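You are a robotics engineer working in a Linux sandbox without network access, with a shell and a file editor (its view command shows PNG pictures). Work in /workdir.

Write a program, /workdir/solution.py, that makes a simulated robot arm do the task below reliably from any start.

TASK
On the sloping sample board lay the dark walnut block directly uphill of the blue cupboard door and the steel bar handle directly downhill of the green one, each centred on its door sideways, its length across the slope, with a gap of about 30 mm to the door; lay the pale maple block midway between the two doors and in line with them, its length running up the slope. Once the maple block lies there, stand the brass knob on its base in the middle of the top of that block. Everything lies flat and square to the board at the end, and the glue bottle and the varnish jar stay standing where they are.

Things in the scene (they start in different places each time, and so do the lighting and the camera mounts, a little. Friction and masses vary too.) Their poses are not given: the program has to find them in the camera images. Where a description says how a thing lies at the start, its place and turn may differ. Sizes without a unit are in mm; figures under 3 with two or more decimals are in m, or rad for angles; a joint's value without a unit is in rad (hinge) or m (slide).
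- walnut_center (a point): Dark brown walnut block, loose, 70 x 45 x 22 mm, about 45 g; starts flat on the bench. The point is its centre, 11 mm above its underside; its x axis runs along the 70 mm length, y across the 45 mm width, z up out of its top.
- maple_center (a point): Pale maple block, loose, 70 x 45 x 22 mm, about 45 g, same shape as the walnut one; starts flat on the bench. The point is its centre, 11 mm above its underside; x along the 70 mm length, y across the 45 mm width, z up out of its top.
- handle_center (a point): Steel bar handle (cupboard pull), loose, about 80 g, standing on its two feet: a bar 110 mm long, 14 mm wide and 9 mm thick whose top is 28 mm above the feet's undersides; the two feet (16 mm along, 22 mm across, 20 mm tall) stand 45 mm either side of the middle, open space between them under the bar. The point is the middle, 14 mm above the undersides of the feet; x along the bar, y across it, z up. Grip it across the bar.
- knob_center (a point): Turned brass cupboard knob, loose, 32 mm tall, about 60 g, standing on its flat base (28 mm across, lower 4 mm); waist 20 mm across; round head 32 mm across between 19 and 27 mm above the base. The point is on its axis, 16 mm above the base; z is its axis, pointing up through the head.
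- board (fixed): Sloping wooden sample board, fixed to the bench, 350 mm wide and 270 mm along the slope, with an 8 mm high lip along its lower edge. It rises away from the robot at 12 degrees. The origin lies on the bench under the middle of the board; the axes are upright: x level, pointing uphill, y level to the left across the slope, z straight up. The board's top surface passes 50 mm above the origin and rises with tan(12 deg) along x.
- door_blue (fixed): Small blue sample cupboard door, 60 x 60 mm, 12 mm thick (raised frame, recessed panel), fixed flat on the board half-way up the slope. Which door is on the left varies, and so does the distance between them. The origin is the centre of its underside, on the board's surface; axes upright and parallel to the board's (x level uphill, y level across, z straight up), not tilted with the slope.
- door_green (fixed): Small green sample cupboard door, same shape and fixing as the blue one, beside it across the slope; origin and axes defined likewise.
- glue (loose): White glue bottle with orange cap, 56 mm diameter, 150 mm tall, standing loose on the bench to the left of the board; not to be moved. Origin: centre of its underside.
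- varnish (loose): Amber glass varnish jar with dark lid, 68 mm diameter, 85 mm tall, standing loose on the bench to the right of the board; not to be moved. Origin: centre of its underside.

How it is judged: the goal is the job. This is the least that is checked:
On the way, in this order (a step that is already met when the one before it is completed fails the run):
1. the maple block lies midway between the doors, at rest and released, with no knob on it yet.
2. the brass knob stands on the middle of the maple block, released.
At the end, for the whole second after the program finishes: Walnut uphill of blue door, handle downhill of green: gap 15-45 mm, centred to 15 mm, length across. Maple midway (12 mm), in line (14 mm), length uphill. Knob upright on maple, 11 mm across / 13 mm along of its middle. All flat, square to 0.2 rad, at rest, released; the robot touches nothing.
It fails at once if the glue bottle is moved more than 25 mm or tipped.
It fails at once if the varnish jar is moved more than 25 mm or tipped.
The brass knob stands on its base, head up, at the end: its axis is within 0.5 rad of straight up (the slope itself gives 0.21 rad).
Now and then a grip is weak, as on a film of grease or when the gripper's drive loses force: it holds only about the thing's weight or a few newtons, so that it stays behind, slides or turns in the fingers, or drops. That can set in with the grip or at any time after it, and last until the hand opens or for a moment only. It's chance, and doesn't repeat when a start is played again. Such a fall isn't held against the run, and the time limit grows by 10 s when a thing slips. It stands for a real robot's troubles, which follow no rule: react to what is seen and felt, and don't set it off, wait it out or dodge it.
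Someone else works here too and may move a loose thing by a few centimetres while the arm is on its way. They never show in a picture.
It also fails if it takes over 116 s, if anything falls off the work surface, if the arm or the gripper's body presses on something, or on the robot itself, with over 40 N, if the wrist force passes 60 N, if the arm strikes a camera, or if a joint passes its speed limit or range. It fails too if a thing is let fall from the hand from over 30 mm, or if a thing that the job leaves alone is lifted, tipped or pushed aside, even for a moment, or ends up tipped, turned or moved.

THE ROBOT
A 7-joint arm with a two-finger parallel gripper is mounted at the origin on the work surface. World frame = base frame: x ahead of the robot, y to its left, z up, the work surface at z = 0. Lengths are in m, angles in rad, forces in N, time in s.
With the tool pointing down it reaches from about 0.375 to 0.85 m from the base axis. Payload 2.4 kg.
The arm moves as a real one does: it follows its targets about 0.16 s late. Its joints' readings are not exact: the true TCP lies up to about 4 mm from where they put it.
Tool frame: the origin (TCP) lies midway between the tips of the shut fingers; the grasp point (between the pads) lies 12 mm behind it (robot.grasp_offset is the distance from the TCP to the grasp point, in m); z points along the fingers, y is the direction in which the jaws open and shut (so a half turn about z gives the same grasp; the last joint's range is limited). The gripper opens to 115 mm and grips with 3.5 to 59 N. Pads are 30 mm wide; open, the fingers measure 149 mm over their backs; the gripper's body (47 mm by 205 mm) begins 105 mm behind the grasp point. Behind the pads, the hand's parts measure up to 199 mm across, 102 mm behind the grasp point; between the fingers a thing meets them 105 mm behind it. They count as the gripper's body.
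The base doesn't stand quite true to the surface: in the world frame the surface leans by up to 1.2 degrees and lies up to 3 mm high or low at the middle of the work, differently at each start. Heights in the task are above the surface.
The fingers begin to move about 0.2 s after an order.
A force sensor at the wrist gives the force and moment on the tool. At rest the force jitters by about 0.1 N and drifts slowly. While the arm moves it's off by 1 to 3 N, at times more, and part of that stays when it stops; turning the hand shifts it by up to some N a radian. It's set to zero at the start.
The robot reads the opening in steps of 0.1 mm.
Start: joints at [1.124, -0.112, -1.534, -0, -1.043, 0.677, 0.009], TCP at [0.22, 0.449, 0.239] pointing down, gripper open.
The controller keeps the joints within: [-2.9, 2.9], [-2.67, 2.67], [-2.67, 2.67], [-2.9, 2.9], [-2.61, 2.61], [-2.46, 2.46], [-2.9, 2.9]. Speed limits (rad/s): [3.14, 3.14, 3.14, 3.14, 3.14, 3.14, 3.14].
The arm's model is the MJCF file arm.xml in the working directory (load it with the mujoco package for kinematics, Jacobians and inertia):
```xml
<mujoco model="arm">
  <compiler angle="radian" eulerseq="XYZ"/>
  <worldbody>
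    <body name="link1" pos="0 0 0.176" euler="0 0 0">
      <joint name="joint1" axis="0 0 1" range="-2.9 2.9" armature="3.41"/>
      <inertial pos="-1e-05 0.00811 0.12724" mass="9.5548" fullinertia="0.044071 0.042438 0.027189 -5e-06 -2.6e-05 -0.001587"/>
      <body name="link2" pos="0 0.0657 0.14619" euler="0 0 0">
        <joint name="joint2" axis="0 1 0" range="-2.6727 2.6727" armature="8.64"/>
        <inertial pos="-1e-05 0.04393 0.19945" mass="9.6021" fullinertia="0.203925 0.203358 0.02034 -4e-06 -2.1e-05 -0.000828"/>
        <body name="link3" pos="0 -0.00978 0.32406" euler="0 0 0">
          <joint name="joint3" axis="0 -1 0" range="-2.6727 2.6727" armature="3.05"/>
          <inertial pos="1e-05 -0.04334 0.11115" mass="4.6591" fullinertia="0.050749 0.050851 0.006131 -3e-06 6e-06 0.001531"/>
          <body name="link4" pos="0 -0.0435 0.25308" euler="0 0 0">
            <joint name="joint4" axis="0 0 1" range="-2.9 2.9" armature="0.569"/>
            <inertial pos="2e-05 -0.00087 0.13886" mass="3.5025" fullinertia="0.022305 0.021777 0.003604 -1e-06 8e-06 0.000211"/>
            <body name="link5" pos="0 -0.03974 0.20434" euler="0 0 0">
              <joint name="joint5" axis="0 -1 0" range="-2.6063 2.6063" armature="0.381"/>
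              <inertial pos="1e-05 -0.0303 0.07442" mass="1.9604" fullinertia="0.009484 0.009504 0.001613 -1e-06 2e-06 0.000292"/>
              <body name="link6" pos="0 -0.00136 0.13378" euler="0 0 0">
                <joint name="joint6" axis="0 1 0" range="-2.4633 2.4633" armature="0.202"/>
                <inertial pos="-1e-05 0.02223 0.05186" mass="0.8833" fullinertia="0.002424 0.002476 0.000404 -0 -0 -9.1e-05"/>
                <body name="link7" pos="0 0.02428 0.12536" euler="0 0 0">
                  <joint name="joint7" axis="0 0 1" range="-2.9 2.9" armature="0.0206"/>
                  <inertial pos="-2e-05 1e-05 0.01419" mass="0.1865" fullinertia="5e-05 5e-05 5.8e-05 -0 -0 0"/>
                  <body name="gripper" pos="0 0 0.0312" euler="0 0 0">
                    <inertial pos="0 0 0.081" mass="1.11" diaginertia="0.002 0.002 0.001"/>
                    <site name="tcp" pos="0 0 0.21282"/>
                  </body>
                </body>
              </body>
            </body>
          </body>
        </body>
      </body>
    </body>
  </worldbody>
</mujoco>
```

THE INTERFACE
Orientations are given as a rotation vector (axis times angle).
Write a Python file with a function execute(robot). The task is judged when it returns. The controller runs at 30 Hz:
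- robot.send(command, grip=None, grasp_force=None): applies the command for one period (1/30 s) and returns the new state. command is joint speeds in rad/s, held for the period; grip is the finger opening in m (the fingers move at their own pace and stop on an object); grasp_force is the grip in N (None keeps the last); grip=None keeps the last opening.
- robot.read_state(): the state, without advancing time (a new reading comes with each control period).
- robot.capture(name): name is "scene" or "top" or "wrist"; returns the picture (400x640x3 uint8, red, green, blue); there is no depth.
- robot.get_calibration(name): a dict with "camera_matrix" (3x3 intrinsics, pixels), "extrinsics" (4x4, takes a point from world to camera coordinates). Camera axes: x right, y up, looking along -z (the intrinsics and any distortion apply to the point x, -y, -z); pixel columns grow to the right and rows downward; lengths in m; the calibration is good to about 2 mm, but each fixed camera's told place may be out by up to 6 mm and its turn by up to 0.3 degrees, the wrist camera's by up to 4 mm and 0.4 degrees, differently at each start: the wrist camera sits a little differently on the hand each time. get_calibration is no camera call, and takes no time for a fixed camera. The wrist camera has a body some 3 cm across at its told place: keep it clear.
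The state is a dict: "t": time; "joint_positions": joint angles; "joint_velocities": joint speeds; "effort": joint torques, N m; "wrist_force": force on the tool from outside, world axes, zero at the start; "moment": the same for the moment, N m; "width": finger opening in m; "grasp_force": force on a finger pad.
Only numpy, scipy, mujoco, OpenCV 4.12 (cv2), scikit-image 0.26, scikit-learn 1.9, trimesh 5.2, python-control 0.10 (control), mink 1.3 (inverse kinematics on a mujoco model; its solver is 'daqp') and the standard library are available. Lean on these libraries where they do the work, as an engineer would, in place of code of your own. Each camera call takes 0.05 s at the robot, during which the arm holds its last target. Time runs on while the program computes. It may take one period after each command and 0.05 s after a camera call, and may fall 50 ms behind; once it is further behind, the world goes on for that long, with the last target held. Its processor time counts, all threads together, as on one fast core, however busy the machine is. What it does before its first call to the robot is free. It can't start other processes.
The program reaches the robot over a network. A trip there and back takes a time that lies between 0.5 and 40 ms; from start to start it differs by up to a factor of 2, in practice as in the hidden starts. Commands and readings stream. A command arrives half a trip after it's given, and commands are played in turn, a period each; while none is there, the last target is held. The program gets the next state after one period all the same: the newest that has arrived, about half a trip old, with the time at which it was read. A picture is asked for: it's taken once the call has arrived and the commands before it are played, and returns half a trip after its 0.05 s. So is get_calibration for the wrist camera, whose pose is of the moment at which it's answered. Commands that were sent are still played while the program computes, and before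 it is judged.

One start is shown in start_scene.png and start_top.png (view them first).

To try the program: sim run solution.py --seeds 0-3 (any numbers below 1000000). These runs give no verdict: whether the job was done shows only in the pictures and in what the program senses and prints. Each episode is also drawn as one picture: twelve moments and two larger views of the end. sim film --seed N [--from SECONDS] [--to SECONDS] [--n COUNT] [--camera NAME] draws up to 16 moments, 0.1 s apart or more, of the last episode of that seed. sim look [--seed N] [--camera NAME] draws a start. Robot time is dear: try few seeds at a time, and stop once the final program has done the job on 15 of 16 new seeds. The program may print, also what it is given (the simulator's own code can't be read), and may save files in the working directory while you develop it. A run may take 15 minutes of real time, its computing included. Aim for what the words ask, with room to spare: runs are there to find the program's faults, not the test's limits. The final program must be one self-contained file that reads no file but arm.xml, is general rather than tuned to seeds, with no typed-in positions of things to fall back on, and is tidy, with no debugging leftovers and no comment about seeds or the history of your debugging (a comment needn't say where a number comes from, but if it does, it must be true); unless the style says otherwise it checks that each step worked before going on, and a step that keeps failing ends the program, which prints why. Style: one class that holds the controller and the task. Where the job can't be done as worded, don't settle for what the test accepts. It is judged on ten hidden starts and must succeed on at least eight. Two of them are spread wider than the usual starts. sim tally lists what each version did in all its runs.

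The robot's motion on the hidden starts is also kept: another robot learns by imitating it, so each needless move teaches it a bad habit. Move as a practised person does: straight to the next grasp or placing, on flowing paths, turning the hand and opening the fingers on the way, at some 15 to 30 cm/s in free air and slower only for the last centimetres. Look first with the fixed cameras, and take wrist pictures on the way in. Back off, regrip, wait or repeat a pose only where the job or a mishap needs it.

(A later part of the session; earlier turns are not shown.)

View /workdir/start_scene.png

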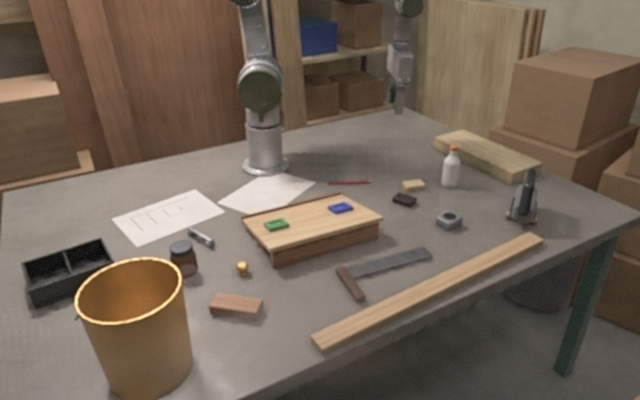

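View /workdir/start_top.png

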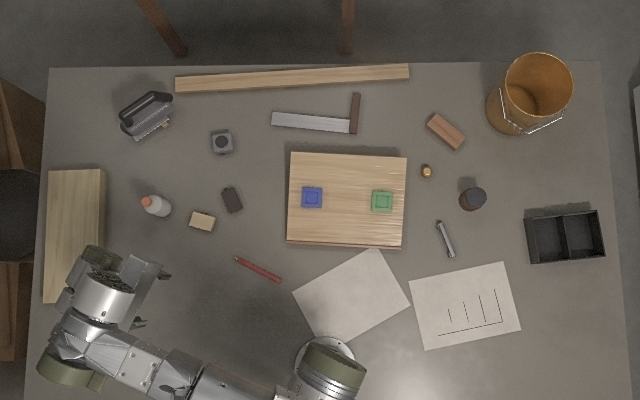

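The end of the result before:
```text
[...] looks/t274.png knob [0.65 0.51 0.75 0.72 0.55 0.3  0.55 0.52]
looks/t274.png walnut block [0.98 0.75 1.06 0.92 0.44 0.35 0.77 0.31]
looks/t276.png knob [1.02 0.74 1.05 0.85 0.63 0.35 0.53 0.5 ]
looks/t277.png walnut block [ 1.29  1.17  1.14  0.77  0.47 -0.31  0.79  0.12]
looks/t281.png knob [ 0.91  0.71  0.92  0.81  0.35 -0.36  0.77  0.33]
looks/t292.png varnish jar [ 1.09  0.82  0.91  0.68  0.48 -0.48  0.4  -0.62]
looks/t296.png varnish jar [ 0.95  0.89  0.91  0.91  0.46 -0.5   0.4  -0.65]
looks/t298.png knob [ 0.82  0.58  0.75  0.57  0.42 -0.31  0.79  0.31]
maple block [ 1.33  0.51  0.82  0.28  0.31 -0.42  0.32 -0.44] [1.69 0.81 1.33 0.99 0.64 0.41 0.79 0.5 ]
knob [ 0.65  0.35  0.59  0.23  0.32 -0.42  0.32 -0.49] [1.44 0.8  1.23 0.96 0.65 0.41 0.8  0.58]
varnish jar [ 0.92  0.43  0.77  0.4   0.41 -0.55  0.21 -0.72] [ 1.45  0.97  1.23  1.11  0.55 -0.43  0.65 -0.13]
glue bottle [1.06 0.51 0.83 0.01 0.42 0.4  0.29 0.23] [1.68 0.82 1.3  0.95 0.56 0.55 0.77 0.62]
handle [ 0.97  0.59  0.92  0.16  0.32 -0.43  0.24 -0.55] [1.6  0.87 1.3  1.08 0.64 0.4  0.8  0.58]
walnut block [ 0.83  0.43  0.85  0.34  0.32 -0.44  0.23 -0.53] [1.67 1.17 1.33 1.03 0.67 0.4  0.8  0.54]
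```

```bash
cd /workdir && cat -n solution.py | sed -n 1,560p
```

```bash
cd /workdir && cat -n solution.py | sed -n '561,$p'
```

```bash
cd /workdir && cat t17.py; cat ed.py; cat ends.py; cat devtail.py; cat droptail.py
```

```text
     1	"""Lay two blocks, a handle and a knob out on the sloping sample board.
     2	
     3	The overhead camera gives a first map of the bench. On the way in to each grasp and each placing
     4	the wrist camera refines it, by fitting the known shapes to the edges in its pictures. A move is
     5	a sum of overlapping smooth strokes, so a correction blends in while the arm keeps going.
     6	
     7	Every thing has a frame with its origin on its underside and z up. The hand's frame has its origin
     8	at the TCP, z pointing back along the fingers, the jaws along y and the camera on the -x side.
     9	"""
    10	from collections import deque
    11	from itertools import product
    12	from types import SimpleNamespace
    13	
    14	import cv2
    15	import mink
    16	import mujoco
    17	import numpy as np
    18	from numpy.linalg import inv, norm
    19	from scipy.spatial import ConvexHull
    20	
    21	PERIOD = 1 / 30
    22	START_JOINTS = np.array([1.124, -0.112, -1.534, 0.0, -1.043, 0.677, 0.009])
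    23	ARM_LAG = 0.2           # from sending a target to reading that the arm is there
    24	PICTURE_AGE = 0.055     # from taking a picture to the state that is read after it
    25	SPEED = 0.26
    26	TURN_RATE = 1.3
    27	CREEP = 0.015           # speed at which a part is lowered onto its support
    28	JOINT_RANGE = (2.8, 2.4, 2.4, 2.8, 2.4, 2.3, 2.85)      # kept inside the arm's own
    29	WRIST_RANGE = 2.65
    30	REACH = (0.28, 0.85)
    31	MAX_OPENING = 0.115
    32	GRIP_FORCE = 20.0
    33	TOUCH_FORCE = 3.0
    34	BUMP_FORCE = 6.5
    35	TIP_CLEARANCE = 0.007   # between the finger tips and the surface that a part rests on
    36	PLACE_HOVER = 0.025     # height from which a part is lowered slowly
    37	MAX_TRIES = 5
    38	
    39	SLOPE = np.radians(12)
    40	BOARD_SIZE = (0.270, 0.350)
    41	BOARD_HEIGHT = 0.050
    42	DOOR_SIZE = 0.060
    43	DOOR_GAP = 0.030
    44	BLOCK_HEIGHT = 0.022
    45	
    46	TOP_STEP, WRIST_STEP = 0.003, 0.002     # grids on which the two cameras' pictures are searched
    47	FLIP = np.diag([1.0, -1.0, -1.0, 1.0])
    48	LOG = np.log(np.arange(256, dtype=np.float32) + 6)
    49	
    50	
    51	# ---------------------------------------------------------------- frames and shapes
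    52	
    53	def frame(x=0.0, y=0.0, z=0.0, yaw=0.0, lean_x=0.0, lean_y=0.0):
    54	    """4x4 frame: turned by yaw about z, then leaned about a level axis."""
    55	    c, s = np.cos(yaw), np.sin(yaw)
    56	    out = np.eye(4)
    57	    out[:3, :3] = cv2.Rodrigues(np.array([lean_x, lean_y, 0.0]))[0] @ [[c, -s, 0], [s, c, 0], [0, 0, 1]]
    58	    out[:3, 3] = x, y, z
    59	    return out
    60	
    61	
    62	def wrap(angle, period=2 * np.pi):
    63	    return (angle + period / 2) % period - period / 2
    64	
    65	
    66	def pose_of(f):
    67	    """The six arguments of frame() that give f."""
    68	    sine = np.hypot(f[0, 2], f[1, 2])
    69	    lean = np.array([-f[1, 2], f[0, 2], 0.0]) * np.arctan2(sine, f[2, 2]) / max(sine, 1e-9)
    70	    level = cv2.Rodrigues(-lean)[0] @ f[:3, :3]
    71	    return np.r_[f[:3, 3], np.arctan2(level[1, 0], level[0, 0]), lean[:2]]
    72	
    73	
    74	def hand_pose(f):
    75	    """Pose of a hand frame, its yaw counted so that the last joint stays within half a turn."""
    76	    pose = pose_of(f)
    77	    pose[3] += wrist_angle(pose) - wrap(wrist_angle(pose))
    78	    return pose
    79	
    80	
    81	def wrist_angle(pose):
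    82	    """Roughly the last joint's angle with the hand at this pose."""
    83	    return np.arctan2(pose[1], pose[0]) - np.pi - pose[3]
    84	
    85	
    86	def within_range(hand):
    87	    """Whether the last joint can turn to a hand frame, with the wrist well away from the base."""
    88	    return abs(wrist_angle(hand_pose(hand))) < WRIST_RANGE and 0.28 < norm(apply(hand, [0, 0, 0.37])[:2]) < REACH[1]
    89	
    90	
    91	def twist(step):
    92	    """4x4 frame from a shift and a rotation vector."""
    93	    out = np.eye(4)
    94	    out[:3, :3] = cv2.Rodrigues(np.array(step[3:], float))[0]
    95	    out[:3, 3] = step[:3]
    96	    return out
    97	
    98	
    99	def apply(f, points):
   100	    return np.asarray(points) @ f[:3, :3].T + f[:3, 3]
   101	
   102	
   103	def rectangle(length, width, z, x=0.0, y=0.0):
   104	    return np.array([[x + i * length / 2, y + j * width / 2, z] for i, j in ((1, 1), (-1, 1), (-1, -1), (1, -1))])
   105	
   106	
   107	def box(length, width, bottom, top, x=0.0, y=0.0):
   108	    return [rectangle(length, width, bottom, x, y), rectangle(length, width, top, x, y)]
   109	
   110	
   111	def ring(radius, z):
   112	    angle = np.arange(16) * np.pi / 8
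   113	    return np.c_[radius * np.cos(angle), radius * np.sin(angle), np.full(16, z)]
   114	
   115	
   116	def edges(lines, spacing):
   117	    """A body that is only lines: points along them, and the line's direction at each."""
   118	    points, tangents = [], []
   119	    for a, b in np.array(lines):
   120	        count = max(1, round(norm(b - a) / spacing))
   121	        points += [a + (b - a) * (i + 0.5) / count for i in range(count)]
   122	        tangents += [(b - a) / norm(b - a)] * count
   123	    return SimpleNamespace(points=np.array(points), tangents=np.array(tangents), solids=[], hulls=[])
   124	
   125	
   126	def shape(*solids, spacing=0.004):
   127	    """A body made of convex solids, each given as a stack of outlines."""
   128	    lines = [pair for solid in solids for loop in solid for pair in zip(loop, np.roll(loop, 1, axis=0))]
   129	    lines += [pair for solid in solids if len(solid[0]) == 4 for pair in zip(solid[0], solid[-1])]
   130	    body = edges(lines, spacing)
   131	    body.solids = [np.vstack(solid) for solid in solids]
   132	    body.corners = np.vstack(body.solids)
   133	    body.hulls = [np.unique(ConvexHull(solid).equations.round(6), axis=0) for solid in body.solids]
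   134	    return body
   135	
   136	
   137	def pad_edges(opening):
   138	    """The outline of the two grooved finger pads as the wrist camera sees it."""
   139	    outline = [(-0.014, 0.009, 0.002), (-0.014, 0, 0.002), (-0.010, 0, 0.002), (0, 0.006, 0.002),
   140	               (0.010, 0, 0.002), (0.014, 0, 0.002), (0.014, 0, 0.063), (0.014, 0.009, 0.063)]
   141	    chains = [np.add(outline, [0, opening / 2, 0]) * [1, side, 1] for side in (-1, 1)]
   142	    return edges([pair for chain in chains for pair in zip(chain, chain[1:])], 0.002)
   143	
   144	
   145	def hand_solids(opening):
   146	    """The parts of the hand that show in the wrist camera's picture."""
   147	    solids = [box(0.03, 0.205, 0.117, 0.125)]
   148	    for side in (-1, 1):
   149	        solids += [box(0.03, 0.017, 0, 0.11, y=side * (opening / 2 + 0.0085)),
   150	                   box(0.03, 0.056, 0.102, 0.117, y=side * (opening / 2 + 0.04))]
   151	    return [np.vstack(solid) for solid in solids]
   152	
   153	
   154	def on_its_side(body):
   155	    """Frame of a body that has toppled about its x axis and rests on the ground over the origin."""
   156	    rest = frame(lean_x=np.pi / 2)
   157	    corners = apply(rest, body.corners)
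   158	    low, high = corners.min(0), corners.max(0)
   159	    return frame(*-(low + high)[:2] / 2, -low[2]) @ rest
   160	
   161	
   162	def box_distance(points, centre, half):
   163	    """Signed distance from points to an upright box."""
   164	    x, y, z = (abs(points[i] - centre[i]) - half[i] for i in range(3))
   165	    outside = np.sqrt(np.maximum(x, 0) ** 2 + np.maximum(y, 0) ** 2 + np.maximum(z, 0) ** 2)
   166	    return outside + np.minimum(np.maximum(np.maximum(x, y), z), 0)
   167	
   168	
   169	def clearances(hands, openings, obstacles, load=None):
   170	    """Gap between the hand, with the corners `load` in it, and each obstacle: a row per hand frame."""
   171	    back = np.float32(inv(hands))
   172	    local = back[:, :3, :3] @ np.float32(np.vstack(obstacles).T) + back[:, :3, 3:]
   173	    x, y, z = local.transpose(1, 0, 2)
   174	    finger = np.float32(np.reshape(openings, (-1, 1))) / 2 + 0.0085
   175	    gaps = [box_distance((x, abs(y) - finger, z), (0, 0, 0.06), (0.015, 0.0085, 0.06)),
   176	            box_distance((x, y, z), (0, 0, 0.18), (0.024, 0.103, 0.067)),
   177	            box_distance((x, y, z), (-0.02, 0, 0.29), (0.07, 0.055, 0.115))]
   178	    if load is not None:
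   179	        low, high = np.float32(load.min(0)), np.float32(load.max(0))
   180	        gaps.append(box_distance((x, y, z), (low + high) / 2, (high - low) / 2))
   181	    starts = np.cumsum([0] + [len(points) for points in obstacles[:-1]])
   182	    return np.minimum.reduceat(np.minimum.reduce(gaps), starts, axis=1)
   183	
   184	
   185	def progress(elapsed, duration):
   186	    """Share of a stroke that is done: it speeds up smoothly, cruises and slows down smoothly."""
   187	    ramp = min(0.5, duration / 2)
   188	
   189	    def covered(t):
   190	        t = np.maximum(t, 0)
   191	        return np.where(t < ramp, t / 2 - ramp / (2 * np.pi) * np.sin(np.pi * t / ramp), t - ramp / 2)
   192	
   193	    return (covered(elapsed) - covered(elapsed - duration + ramp)) / (duration - ramp)
   194	
   195	
   196	def stroke_time(step, speed=SPEED):
   197	    cruise = max(norm(step[:3]) / speed, norm(step[3:]) / TURN_RATE)
   198	    return cruise + 0.5 if cruise > 0.5 else max(np.sqrt(2 * cruise), 0.3)
   199	
   200	
   201	# ---------------------------------------------------------------- vision
   202	
   203	def make_view(image, intrinsics, camera):
   204	    """A picture with its projection and a mask of the pixels that are free to be searched."""
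   205	    return SimpleNamespace(log=cv2.GaussianBlur(cv2.LUT(image, LOG), (3, 3), 0.7), eye=camera[:3, 3],
   206	                           matrix=intrinsics @ (FLIP @ inv(camera))[:3], free=np.ones(image.shape[:2], np.uint8))
   207	
   208	
   209	def project(view, points):
   210	    seen = points @ view.matrix[:, :3].T + view.matrix[:, 3]
   211	    return seen[..., :2] / np.maximum(seen[..., 2:], 1e-3)
   212	
   213	
   214	def sample(view, image, points):
   215	    return cv2.remap(image, np.float32(project(view, points))[None], None, cv2.INTER_NEAREST)[0]
   216	
   217	
   218	def cover(view, where, solids):
   219	    """Take convex solids out of the search."""
   220	    for solid in solids:
   221	        outline = cv2.convexHull(project(view, apply(where, solid)).round().astype(np.int32))
   222	        cv2.fillConvexPoly(view.free, outline, 0)
   223	        cv2.polylines(view.free, [outline], True, 0, 4)
   224	
   225	
   226	def rectify(view, plane, half, step):
   227	    """The picture and its mask as seen square-on to a plane, and each pixel's place in that plane."""
   228	    nx, ny = (np.broadcast_to(half, 2) / step).astype(int)
   229	    to_image = view.matrix @ plane @ [[step, 0, -nx * step], [0, step, -ny * step], [0, 0, 0], [0, 0, 1]]
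   230	    size, flags = (2 * nx + 1, 2 * ny + 1), cv2.INTER_LINEAR | cv2.WARP_INVERSE_MAP
   231	    patch = cv2.warpPerspective(view.log, to_image, size, flags=flags, borderMode=cv2.BORDER_REPLICATE)
   232	    free = cv2.erode(cv2.warpPerspective(view.free, to_image, size, flags=flags), None)
   233	    x, y = np.meshgrid(np.arange(-nx, nx + 1) * step, np.arange(-ny, ny + 1) * step)
   234	    return patch, free, np.dstack([x, y, 0 * x])
   235	
   236	
   237	def tint_of(log):
   238	    """Red over green and green over blue, as logarithms: shade and shadow leave them unchanged."""
   239	    return -np.diff(log, axis=-1)
   240	
   241	
   242	def likeness(tints, thing):
   243	    """How well tints match a thing's, anywhere between its plain look and its look in glare."""
   244	    offset, fade = tints - np.float32(thing.tint), np.float32(np.subtract(thing.glare, thing.tint))
   245	    faded = np.clip(offset @ fade / (fade @ fade), 0, 1)
   246	    offset -= faded[..., None] * fade
   247	    miss = (offset[..., 0] ** 2 + offset[..., 1] ** 2) / thing.tolerance ** 2
   248	    return np.exp(-0.5 * miss ** 2) * (1 - 0.3 * faded ** 2)
   249	
   250	
   251	def self_hidden(body, eye):
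   252	    """Which edge points of a body lie behind the body itself."""
   253	    out = np.zeros(len(body.points), bool)
   254	    for planes in body.hulls:
   255	        height = body.points @ planes[:, :3].T + planes[:, 3] + 0.0003
   256	        rate = (eye - body.points) @ planes[:, :3].T
   257	        crossing = -height / np.where(rate == 0, 1e-12, rate)
   258	        out |= np.where(rate < 0, crossing, 0).max(1) < np.where(rate >= 0, crossing, 1).min(1)
   259	    return out
   260	
   261	
   262	def make_stencil(body, rest, period, step):
   263	    """Templates of a resting body seen from above, one per turn: its area and its edges' directions."""
   264	    seen = ~self_hidden(body, apply(inv(rest), [0, 0, 10.0]))
   265	    points, tangents = apply(rest, body.points[seen]), body.tangents[seen] @ rest[:3, :3].T
   266	    upper = (points[:, 2] > 0.55 * points[:, 2].max()) & (abs(tangents[:, 2]) < 0.5)
   267	    points, tangents = points[upper], tangents[upper]
   268	    radius = int((norm(points[:, :2], axis=1).max() + 0.016) / step)
   269	    size, templates = 2 * radius + 1, {}
   270	    for yaw in np.arange(0, max(period, 0.01), np.radians(6 if period <= np.pi else 9)):
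   271	        turn = frame(yaw=yaw)
   272	        fine = np.zeros((4 * size, 4 * size), np.float32)
   273	        for solid in body.solids:
   274	            corners = (apply(turn @ rest, solid)[:, :2] / step + radius) * 4 + 1.5
   275	            cv2.fillConvexPoly(fine, cv2.convexHull(corners.round().astype(np.int32)), 1)
   276	        area = cv2.resize(fine, (size, size), interpolation=cv2.INTER_AREA)
   277	        distance = cv2.distanceTransform(np.uint8(area < 0.5), cv2.DIST_L2, 3) * step
   278	        surround = (distance > 0.006) & (distance < 0.017)
   279	        pixels = apply(turn, points)[:, :2] / step + radius
   280	        angle = 2 * (np.arctan2(tangents[:, 1], tangents[:, 0]) + yaw + np.pi / 2)
   281	        share = np.clip(1 - abs(np.arange(size) - pixels[..., None]), 0, 1) / np.sqrt(len(points))
   282	        directions = [share[:, 1].T * wave(angle) @ share[:, 0] for wave in (np.cos, np.sin)]
   283	        templates[yaw] = np.float32(np.dstack([area / area.sum() - surround / surround.sum(), *directions]))
   284	    return SimpleNamespace(templates=templates, rest=rest, period=period, step=step, radius=radius,
   285	                           height=points[:, 2].mean())
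   286	
   287	
   288	def search(view, thing, stencil, ground, half, turn=np.pi, allowed=None):
   289	    """Score and foot frame of a stencil's best place at each turn, best first, near the frame `ground`."""
   290	    step, radius = stencil.step, stencil.radius
   291	    patch, free, places = rectify(view, ground @ frame(z=stencil.height), np.add(half, radius * step), step)
< truncated lines 292-329 >
...most points on edges."""
   330	    contrast, recolour = norm(changes, axis=2), norm(tint_of(changes), axis=2)
   331	    votes = cv2.blur(contrast / (contrast + 0.06) + recolour / (recolour + 0.02), (3, 1))
   332	    shifts = np.mgrid[-reach:reach + 1, -reach:reach + 1].reshape(2, -1)
   333	    shifts = shifts[:, norm(shifts, axis=0) <= reach]
   334	    offsets = normals @ shifts
   335	    score = np.take_along_axis(votes, offsets.round().astype(int) + reach + 1, axis=1).mean(0)
   336	    return offsets[:, np.argmax(score - 0.03 * (norm(shifts, axis=0) / reach) ** 2)], np.ones(len(normals))
   337	
   338	
   339	def nearest_offsets(changes, reach):
   340	    """Offset along its normal, and strength, of the best edge near each point."""
   341	    contrast = norm(changes, axis=2)
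   342	    left, mid, right = contrast[:, :-2], contrast[:, 1:-1], contrast[:, 2:]
   343	    steps = np.arange(-reach, reach + 1)
   344	    merit = mid * (mid >= left) * (mid > right) * np.exp(-(steps / reach) ** 2)
   345	    best = np.arange(len(mid)), merit.argmax(1)
   346	    bend = np.minimum(left[best] - 2 * mid[best] + right[best], -1e-6)
   347	    offsets = steps[best[1]] + np.clip(0.5 * (left[best] - right[best]) / bend, -0.5, 0.5)
   348	    return offsets, np.clip(merit[best] / 0.03 - 0.5, 0, 1)
   349	
   350	
   351	def on_outline(view, body, where, points):
   352	    """Which points show on the outline of one of the body's solids, rather than inside it."""
   353	    pixels, out = project(view, points), np.full(len(points), not body.solids)
   354	    for solid in body.solids:
   355	        sides = ConvexHull(project(view, apply(where, solid))).equations
   356	        out |= abs((pixels @ sides[:, :2].T + sides[:, 2]).max(1)) < 0.7
   357	    return out
   358	
   359	
   360	def fit(view, body, where, pivot, spread, reaches=(10, 4, 3, 2)):
   361	    """Pull a body's edges onto those in the picture: first all together, then each to its nearest.
   362	
   363	    `spread` is how far off `where` may be along and about the axes of `pivot`. Returns the frame
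   364	    and its support: the share of the visible edges found, in the direction in which that is least.
   365	    """
   366	    spread, moved = np.array(spread), np.zeros(6)
   367	    for index, reach in enumerate(reaches):
   368	        points, tangents, _ = visible_edges(view, body, where)
   369	        if len(points) < 12:
   370	            return where, 0.0
   371	        normals, changes = profiles(view, points, tangents, reach)
   372	        offsets, strength = nearest_offsets(changes, reach) if index else common_offsets(normals, changes, reach)
   373	        counts = np.where(on_outline(view, body, where, points), 1.0, 0.3)
   374	        depth = points @ view.matrix[2, :3] + view.matrix[2, 3]
   375	        sideways = np.sum(normals * project(view, points), axis=1)
   376	        slope = (normals @ view.matrix[:2, :3] - np.outer(sideways, view.matrix[2, :3])) / depth[:, None]
   377	        slope = slope @ pivot[:3, :3]
   378	        jacobian = np.c_[slope, np.cross(apply(inv(pivot), points), slope)]
   379	        step = np.zeros(6)
   380	        for scale in (reach, reach / 2, reach / 3, reach / 3):
   381	            weight = 0.2 * counts * strength / (1 + ((offsets - jacobian @ step) / scale) ** 2) ** 2
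   382	            step = np.linalg.solve(jacobian.T * weight @ jacobian + np.diag(spread ** -2),
   383	                                   jacobian.T @ (weight * offsets) - moved / spread ** 2)
   384	        where, moved = pivot @ twist(step) @ inv(pivot) @ where, moved + step
   385	    found = counts * strength * (abs(offsets - jacobian @ step) < 1.5)
   386	    shares = np.linalg.solve(normals.T * counts @ normals + 0.5 * np.eye(2), normals.T * found @ normals)
   387	    return where, np.linalg.eigvals(shares).real.min()
   388	
   389	
   390	def colour_match(view, thing, where):
   391	    """How much of a thing's visible inside has its colour."""
   392	    solid = max(thing.body.solids, key=lambda corners: corners[:, 2].max())
   393	    centre = solid.mean(0)
   394	    points = apply(where, np.vstack([centre + share * (solid - centre) for share in (0.15, 0.3, 0.45, 0.6)]))
   395	    free = sample(view, view.free, points)
   396	    tints = tint_of(sample(view, view.log, points)) - view.bench_tint
   397	    return likeness(tints, thing) @ free / max(int(free.sum()), 1)
   398	
   399	
   400	# ---------------------------------------------------------------- the things
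   401	
   402	def make_thing(name, body, tint, glare, tolerance, period=0.0, side_period=None, **more):
   403	    """A thing's shape, its tints against the bench's, and its stencils: upright, then on its side.
   404	
   405	    A period is the turn after which it looks the same; 0 for a round thing.
   406	    """
   407	    rests = [(np.eye(4), period)] + ([(on_its_side(body), side_period)] if side_period else [])
   408	    stencils = {step: [make_stencil(body, rest, turn, step) for rest, turn in rests]
   409	                for step in (TOP_STEP, WRIST_STEP)}
   410	    return SimpleNamespace(name=name, body=body, tint=tint, glare=glare, tolerance=tolerance, period=period,
   411	                           stencils=stencils, where=None, foot=None, rest=0, seen_close=False, done=False,
   412	                           troubled=False, blocked=[], **more)
   413	
   414	
   415	def make_parts():
   416	    """The four loose parts. A grip is (hand's yaw on the part, width, reluctance to use it).
   417	
   418	    The outlines are a little under size, as rounded edges make them look in a picture.
   419	    """
   420	    quarter = np.pi / 2
   421	    block = dict(grips=[(0, 0.045, 0), (np.pi, 0.045, 0), (quarter, 0.070, 0.8), (-quarter, 0.070, 0.8)],
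   422	                 grip_height=0.011, depths=(-0.007, 0.004), slide=0.010, height_error=0.0025)
   423	    walnut, maple = shape(box(0.0683, 0.0436, 0, BLOCK_HEIGHT)), shape(box(0.0692, 0.0443, 0, BLOCK_HEIGHT))
   424	    handle = shape(box(0.106, 0.013, 0.019, 0.028), box(0.0155, 0.0215, 0, 0.020, -0.045),
   425	                   box(0.0155, 0.0215, 0, 0.020, 0.045))
   426	    knob = shape([ring(0.014, 0), ring(0.014, 0.004)], [ring(0.016, 0.019), ring(0.016, 0.027), ring(0.011, 0.032)])
   427	    return (make_thing("walnut block", walnut, (0.085, -0.04), (0.01, -0.07), 0.036, np.pi, np.pi, **block),
   428	            make_thing("maple block", maple, (0.065, 0.145), (0.04, 0.09), 0.037, np.pi, np.pi, **block),
   429	            make_thing("handle", handle, (-0.035, -0.085), (-0.06, -0.13), 0.05, np.pi, 2 * np.pi,
   430	                       grips=[(0, 0.014, 0), (np.pi, 0.014, 0), (quarter, 0.110, 9), (-quarter, 0.110, 9)],
   431	                       grip_height=0.0235, depths=(0.003, 0.014), slide=0.015, height_error=0.005),
   432	            make_thing("knob", knob, (0.2, 0.37), (0.02, 0.24), 0.07, 0.0, 2 * np.pi,
   433	                       grips=[(yaw, 0.031, 0) for yaw in np.arange(16) * np.pi / 8],
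   434	                       grip_height=0.023, depths=(0.003, 0.015), slide=0.006, height_error=0.0025))
   435	
   436	
   437	# ---------------------------------------------------------------- the robot and its job
   438	
   439	class SampleBoardJob:
   440	    """Controller and task. InterruptedError is a mishap to recover from; RuntimeError ends the job."""
   441	
   442	    def __init__(self, robot):
   443	        self.robot = robot
   444	        model = mujoco.MjModel.from_xml_path("arm.xml")
   445	        model.jnt_range[:] = np.outer(JOINT_RANGE, (-1, 1))
   446	        self.target, self.sensed = mink.Configuration(model), mink.Configuration(model)
   447	        self.reach_task = mink.FrameTask("tcp", "site", position_cost=1.0, orientation_cost=0.5)
   448	        self.posture_task = mink.PostureTask(model, [0, 0.002, 0.002, 0.01, 0.01, 0.01, 0], gain=0.05)
   449	        self.posture_task.set_target(START_JOINTS)
   450	        self.limits = [mink.ConfigurationLimit(model),
   451	                       mink.VelocityLimit(model, {f"joint{i}": 2.4 for i in range(1, 8)})]
   452	        self.target.update(START_JOINTS)
   453	        self.origin = hand_pose(self._hand_frame(START_JOINTS))
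   454	        self.strokes, self.clock = [], 0.0
   455	        self.opening, self.next_opening = MAX_OPENING, None
   456	        self.state = self.held = self.in_hand = self.held_width = None
   457	        self.forces = deque(maxlen=20)
   458	        self.intrinsics = self.mount = self.wrist_tint = None
   459	
   460	        self.walnut, self.maple, self.handle, self.knob = self.parts = make_parts()
   461	        door = shape(box(0.0595, 0.0595, 0, 0.012))
   462	        self.blue, self.green = self.doors = (
   463	            make_thing("blue door", door, (-0.25, -0.7), (-0.12, -0.3), 0.15, np.pi / 2),
   464	            make_thing("green door", door, (-0.5, 0.32), (-0.2, 0.08), 0.13, np.pi / 2))
   465	        # The bottle and the jar are found by their tops, and kept clear of with room for the camera's error.
   466	        self.glue, self.varnish = self.bystanders = (
   467	            make_thing("glue bottle", shape([ring(0.014, 0.13), ring(0.014, 0.15)]), (0.38, 0.22), (0.14, 0.03), 0.07,
   468	                       bulk=np.vstack([ring(0.034 if z < 0.13 else 0.022, z) for z in np.arange(0.015, 0.16, 0.02)])),
   469	            make_thing("varnish jar", shape([ring(0.033, 0.075), ring(0.033, 0.085)]), (-0.05, -0.09), (-0.08, -0.15),
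   470	                       0.06, bulk=np.vstack([ring(0.039, z) for z in (0.01, 0.03, 0.05, 0.07, 0.09)]
   471	                                            + [ring(0.018, 0.09)])))
   472	        self.board_offset = 0.0
   473	        self.clutter = np.empty((0, 3))
   474	        self.bench_heights = {}
   475	
   476	    # ------------------------------------------------------------ the task
   477	
   478	    def run(self):
   479	        self._survey()
   480	        tries = {part.name: 0 for part in self.parts}
   481	        while not self._finished():
   482	            part = self._next_part()
   483	            tries[part.name] += 1
   484	            if tries[part.name] > MAX_TRIES:
   485	                raise RuntimeError(f"the {part.name} is not in place after {MAX_TRIES} tries")
   486	            try:
   487	                grasp = self._reach(part)
   488	                turn = self._lift(part, grasp)
   489	                self._place(part, turn)
   490	            except InterruptedError as mishap:
   491	                self._report(part, mishap)
   492	                self._recover(part)
   493	        print(f"{self.state['t']:.1f} s: all four parts are in place")
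   494	
   495	    def _report(self, part, event):
   496	        print(f"{self.state['t']:.1f} s, {part.name}: {event}")
   497	
   498	    def _next_part(self):
   499	        """The nearest part still to do. The knob comes last, unless it must make way for the maple block."""
   500	        over_maple = apply(inv(self.maple.where), self.knob.where[:3, 3]) - [0, 0, BLOCK_HEIGHT]
   501	        if not self.maple.done and np.all(abs(over_maple) < (0.035, 0.023, 0.010)):
   502	            return self.knob
   503	        hand = self._planned_pose()[:3]
   504	        return min((part for part in self.parts if not part.done),
   505	                   key=lambda part: (part is self.knob, norm(part.where[:3, 3] - hand)))
   506	
   507	    def _goal(self, part):
   508	        """The frame at which a part is to lie."""
   509	        if part is self.walnut:
   510	            return self.blue.where @ frame(x=DOOR_SIZE / 2 + DOOR_GAP + 0.0225, yaw=np.pi / 2)
   511	        if part is self.handle:
   512	            return self.green.where @ frame(x=-(DOOR_SIZE / 2 + DOOR_GAP + 0.009), yaw=np.pi / 2)
   513	        if part is self.maple:
   514	            return (self.blue.where + self.green.where) / 2
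   515	        return self.maple.where @ frame(z=BLOCK_HEIGHT) if self.maple.done else self.knob.home
   516	
   517	    def _judge(self, part, limit=0.007):
   518	        """Note whether a part lies as it should. Returns its errors along, across and in turn."""
   519	        error = pose_of(inv(self._goal(part)) @ part.where)
   520	        turn = wrap(error[3], part.period) if part.period else 0.0
   521	        part.done = bool(abs(error[:2]).max() < limit and abs(error[2]) < 0.012 and abs(turn) < 0.12
   522	                         and norm(error[4:]) < 0.15 and (part is not self.knob or self.maple.done))
   523	        return error[0], error[1], turn
   524	
   525	    def _reach(self, part):
   526	        """Bring the open fingers round a part, following it in the wrist pictures. Returns the grasp."""
   527	        grasp = self._choose_grasp(part)
   528	        self._travel(part.where @ grasp.hand, part.foot, grasp.hover, grasp.opening)
   529	        for look, lead in enumerate((0.7, 0.36, 0.1, 0.1, 0.1)):
   530	            self._run_until(self._arrival() - lead)
   531	            before, view = part.where, self._look()
   532	            crowded = look == 0 and self._neighbour_moved(view, part)
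   533	            if self._sight(view, part, 0.07):
   534	                shift = abs(apply(part.where, part.body.corners) - apply(before, part.body.corners))[:, :2].max()
   535	                if shift > 0.02 or crowded:
   536	                    grasp = self._choose_grasp(part)
   537	                self._travel(part.where @ grasp.hand, part.foot, grasp.hover, grasp.opening)
   538	                if look and shift < 0.009:
   539	                    break
   540	            elif look:
   541	                raise InterruptedError("not where it was last seen")
   542	        else:
   543	            raise InterruptedError("it does not lie still")
   544	        normal = part.foot[:3, 2]
   545	        self._add_stroke(np.r_[-grasp.hover * normal, 0, 0, 0], 0.5 + grasp.hover / (0.03 if part.troubled else 0.07))
   546	        self.next_opening = self._arrival(), 0.0
   547	        if self._run_guarded(self._arrival() + ARM_LAG, normal):
   548	            short = (self._planned_pose()[:3] - (part.where @ grasp.hand)[:3, 3]) @ normal
   549	            if short > 0.008:
   550	                part.blocked.append(grasp.key)
   551	                raise InterruptedError("the fingers met something on the way down")
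   552	            # The surface is higher than it looked: ease off it and grip there.
   553	            self._add_stroke(np.r_[0.003 * normal, 0, 0, 0], 0.2)
   554	        return grasp
   555	
   556	    def _lift(self, part, grasp):
   557	        """Grip and set off for the part's goal; if the grip fades at once, take it afresh. Returns the turn."""
   558	        for _ in range(3):
   559	            self._close(grasp.width)
   560	            self.held, self.held_width, self.in_hand = part, self.state["width"], inv(grasp.hand)
```

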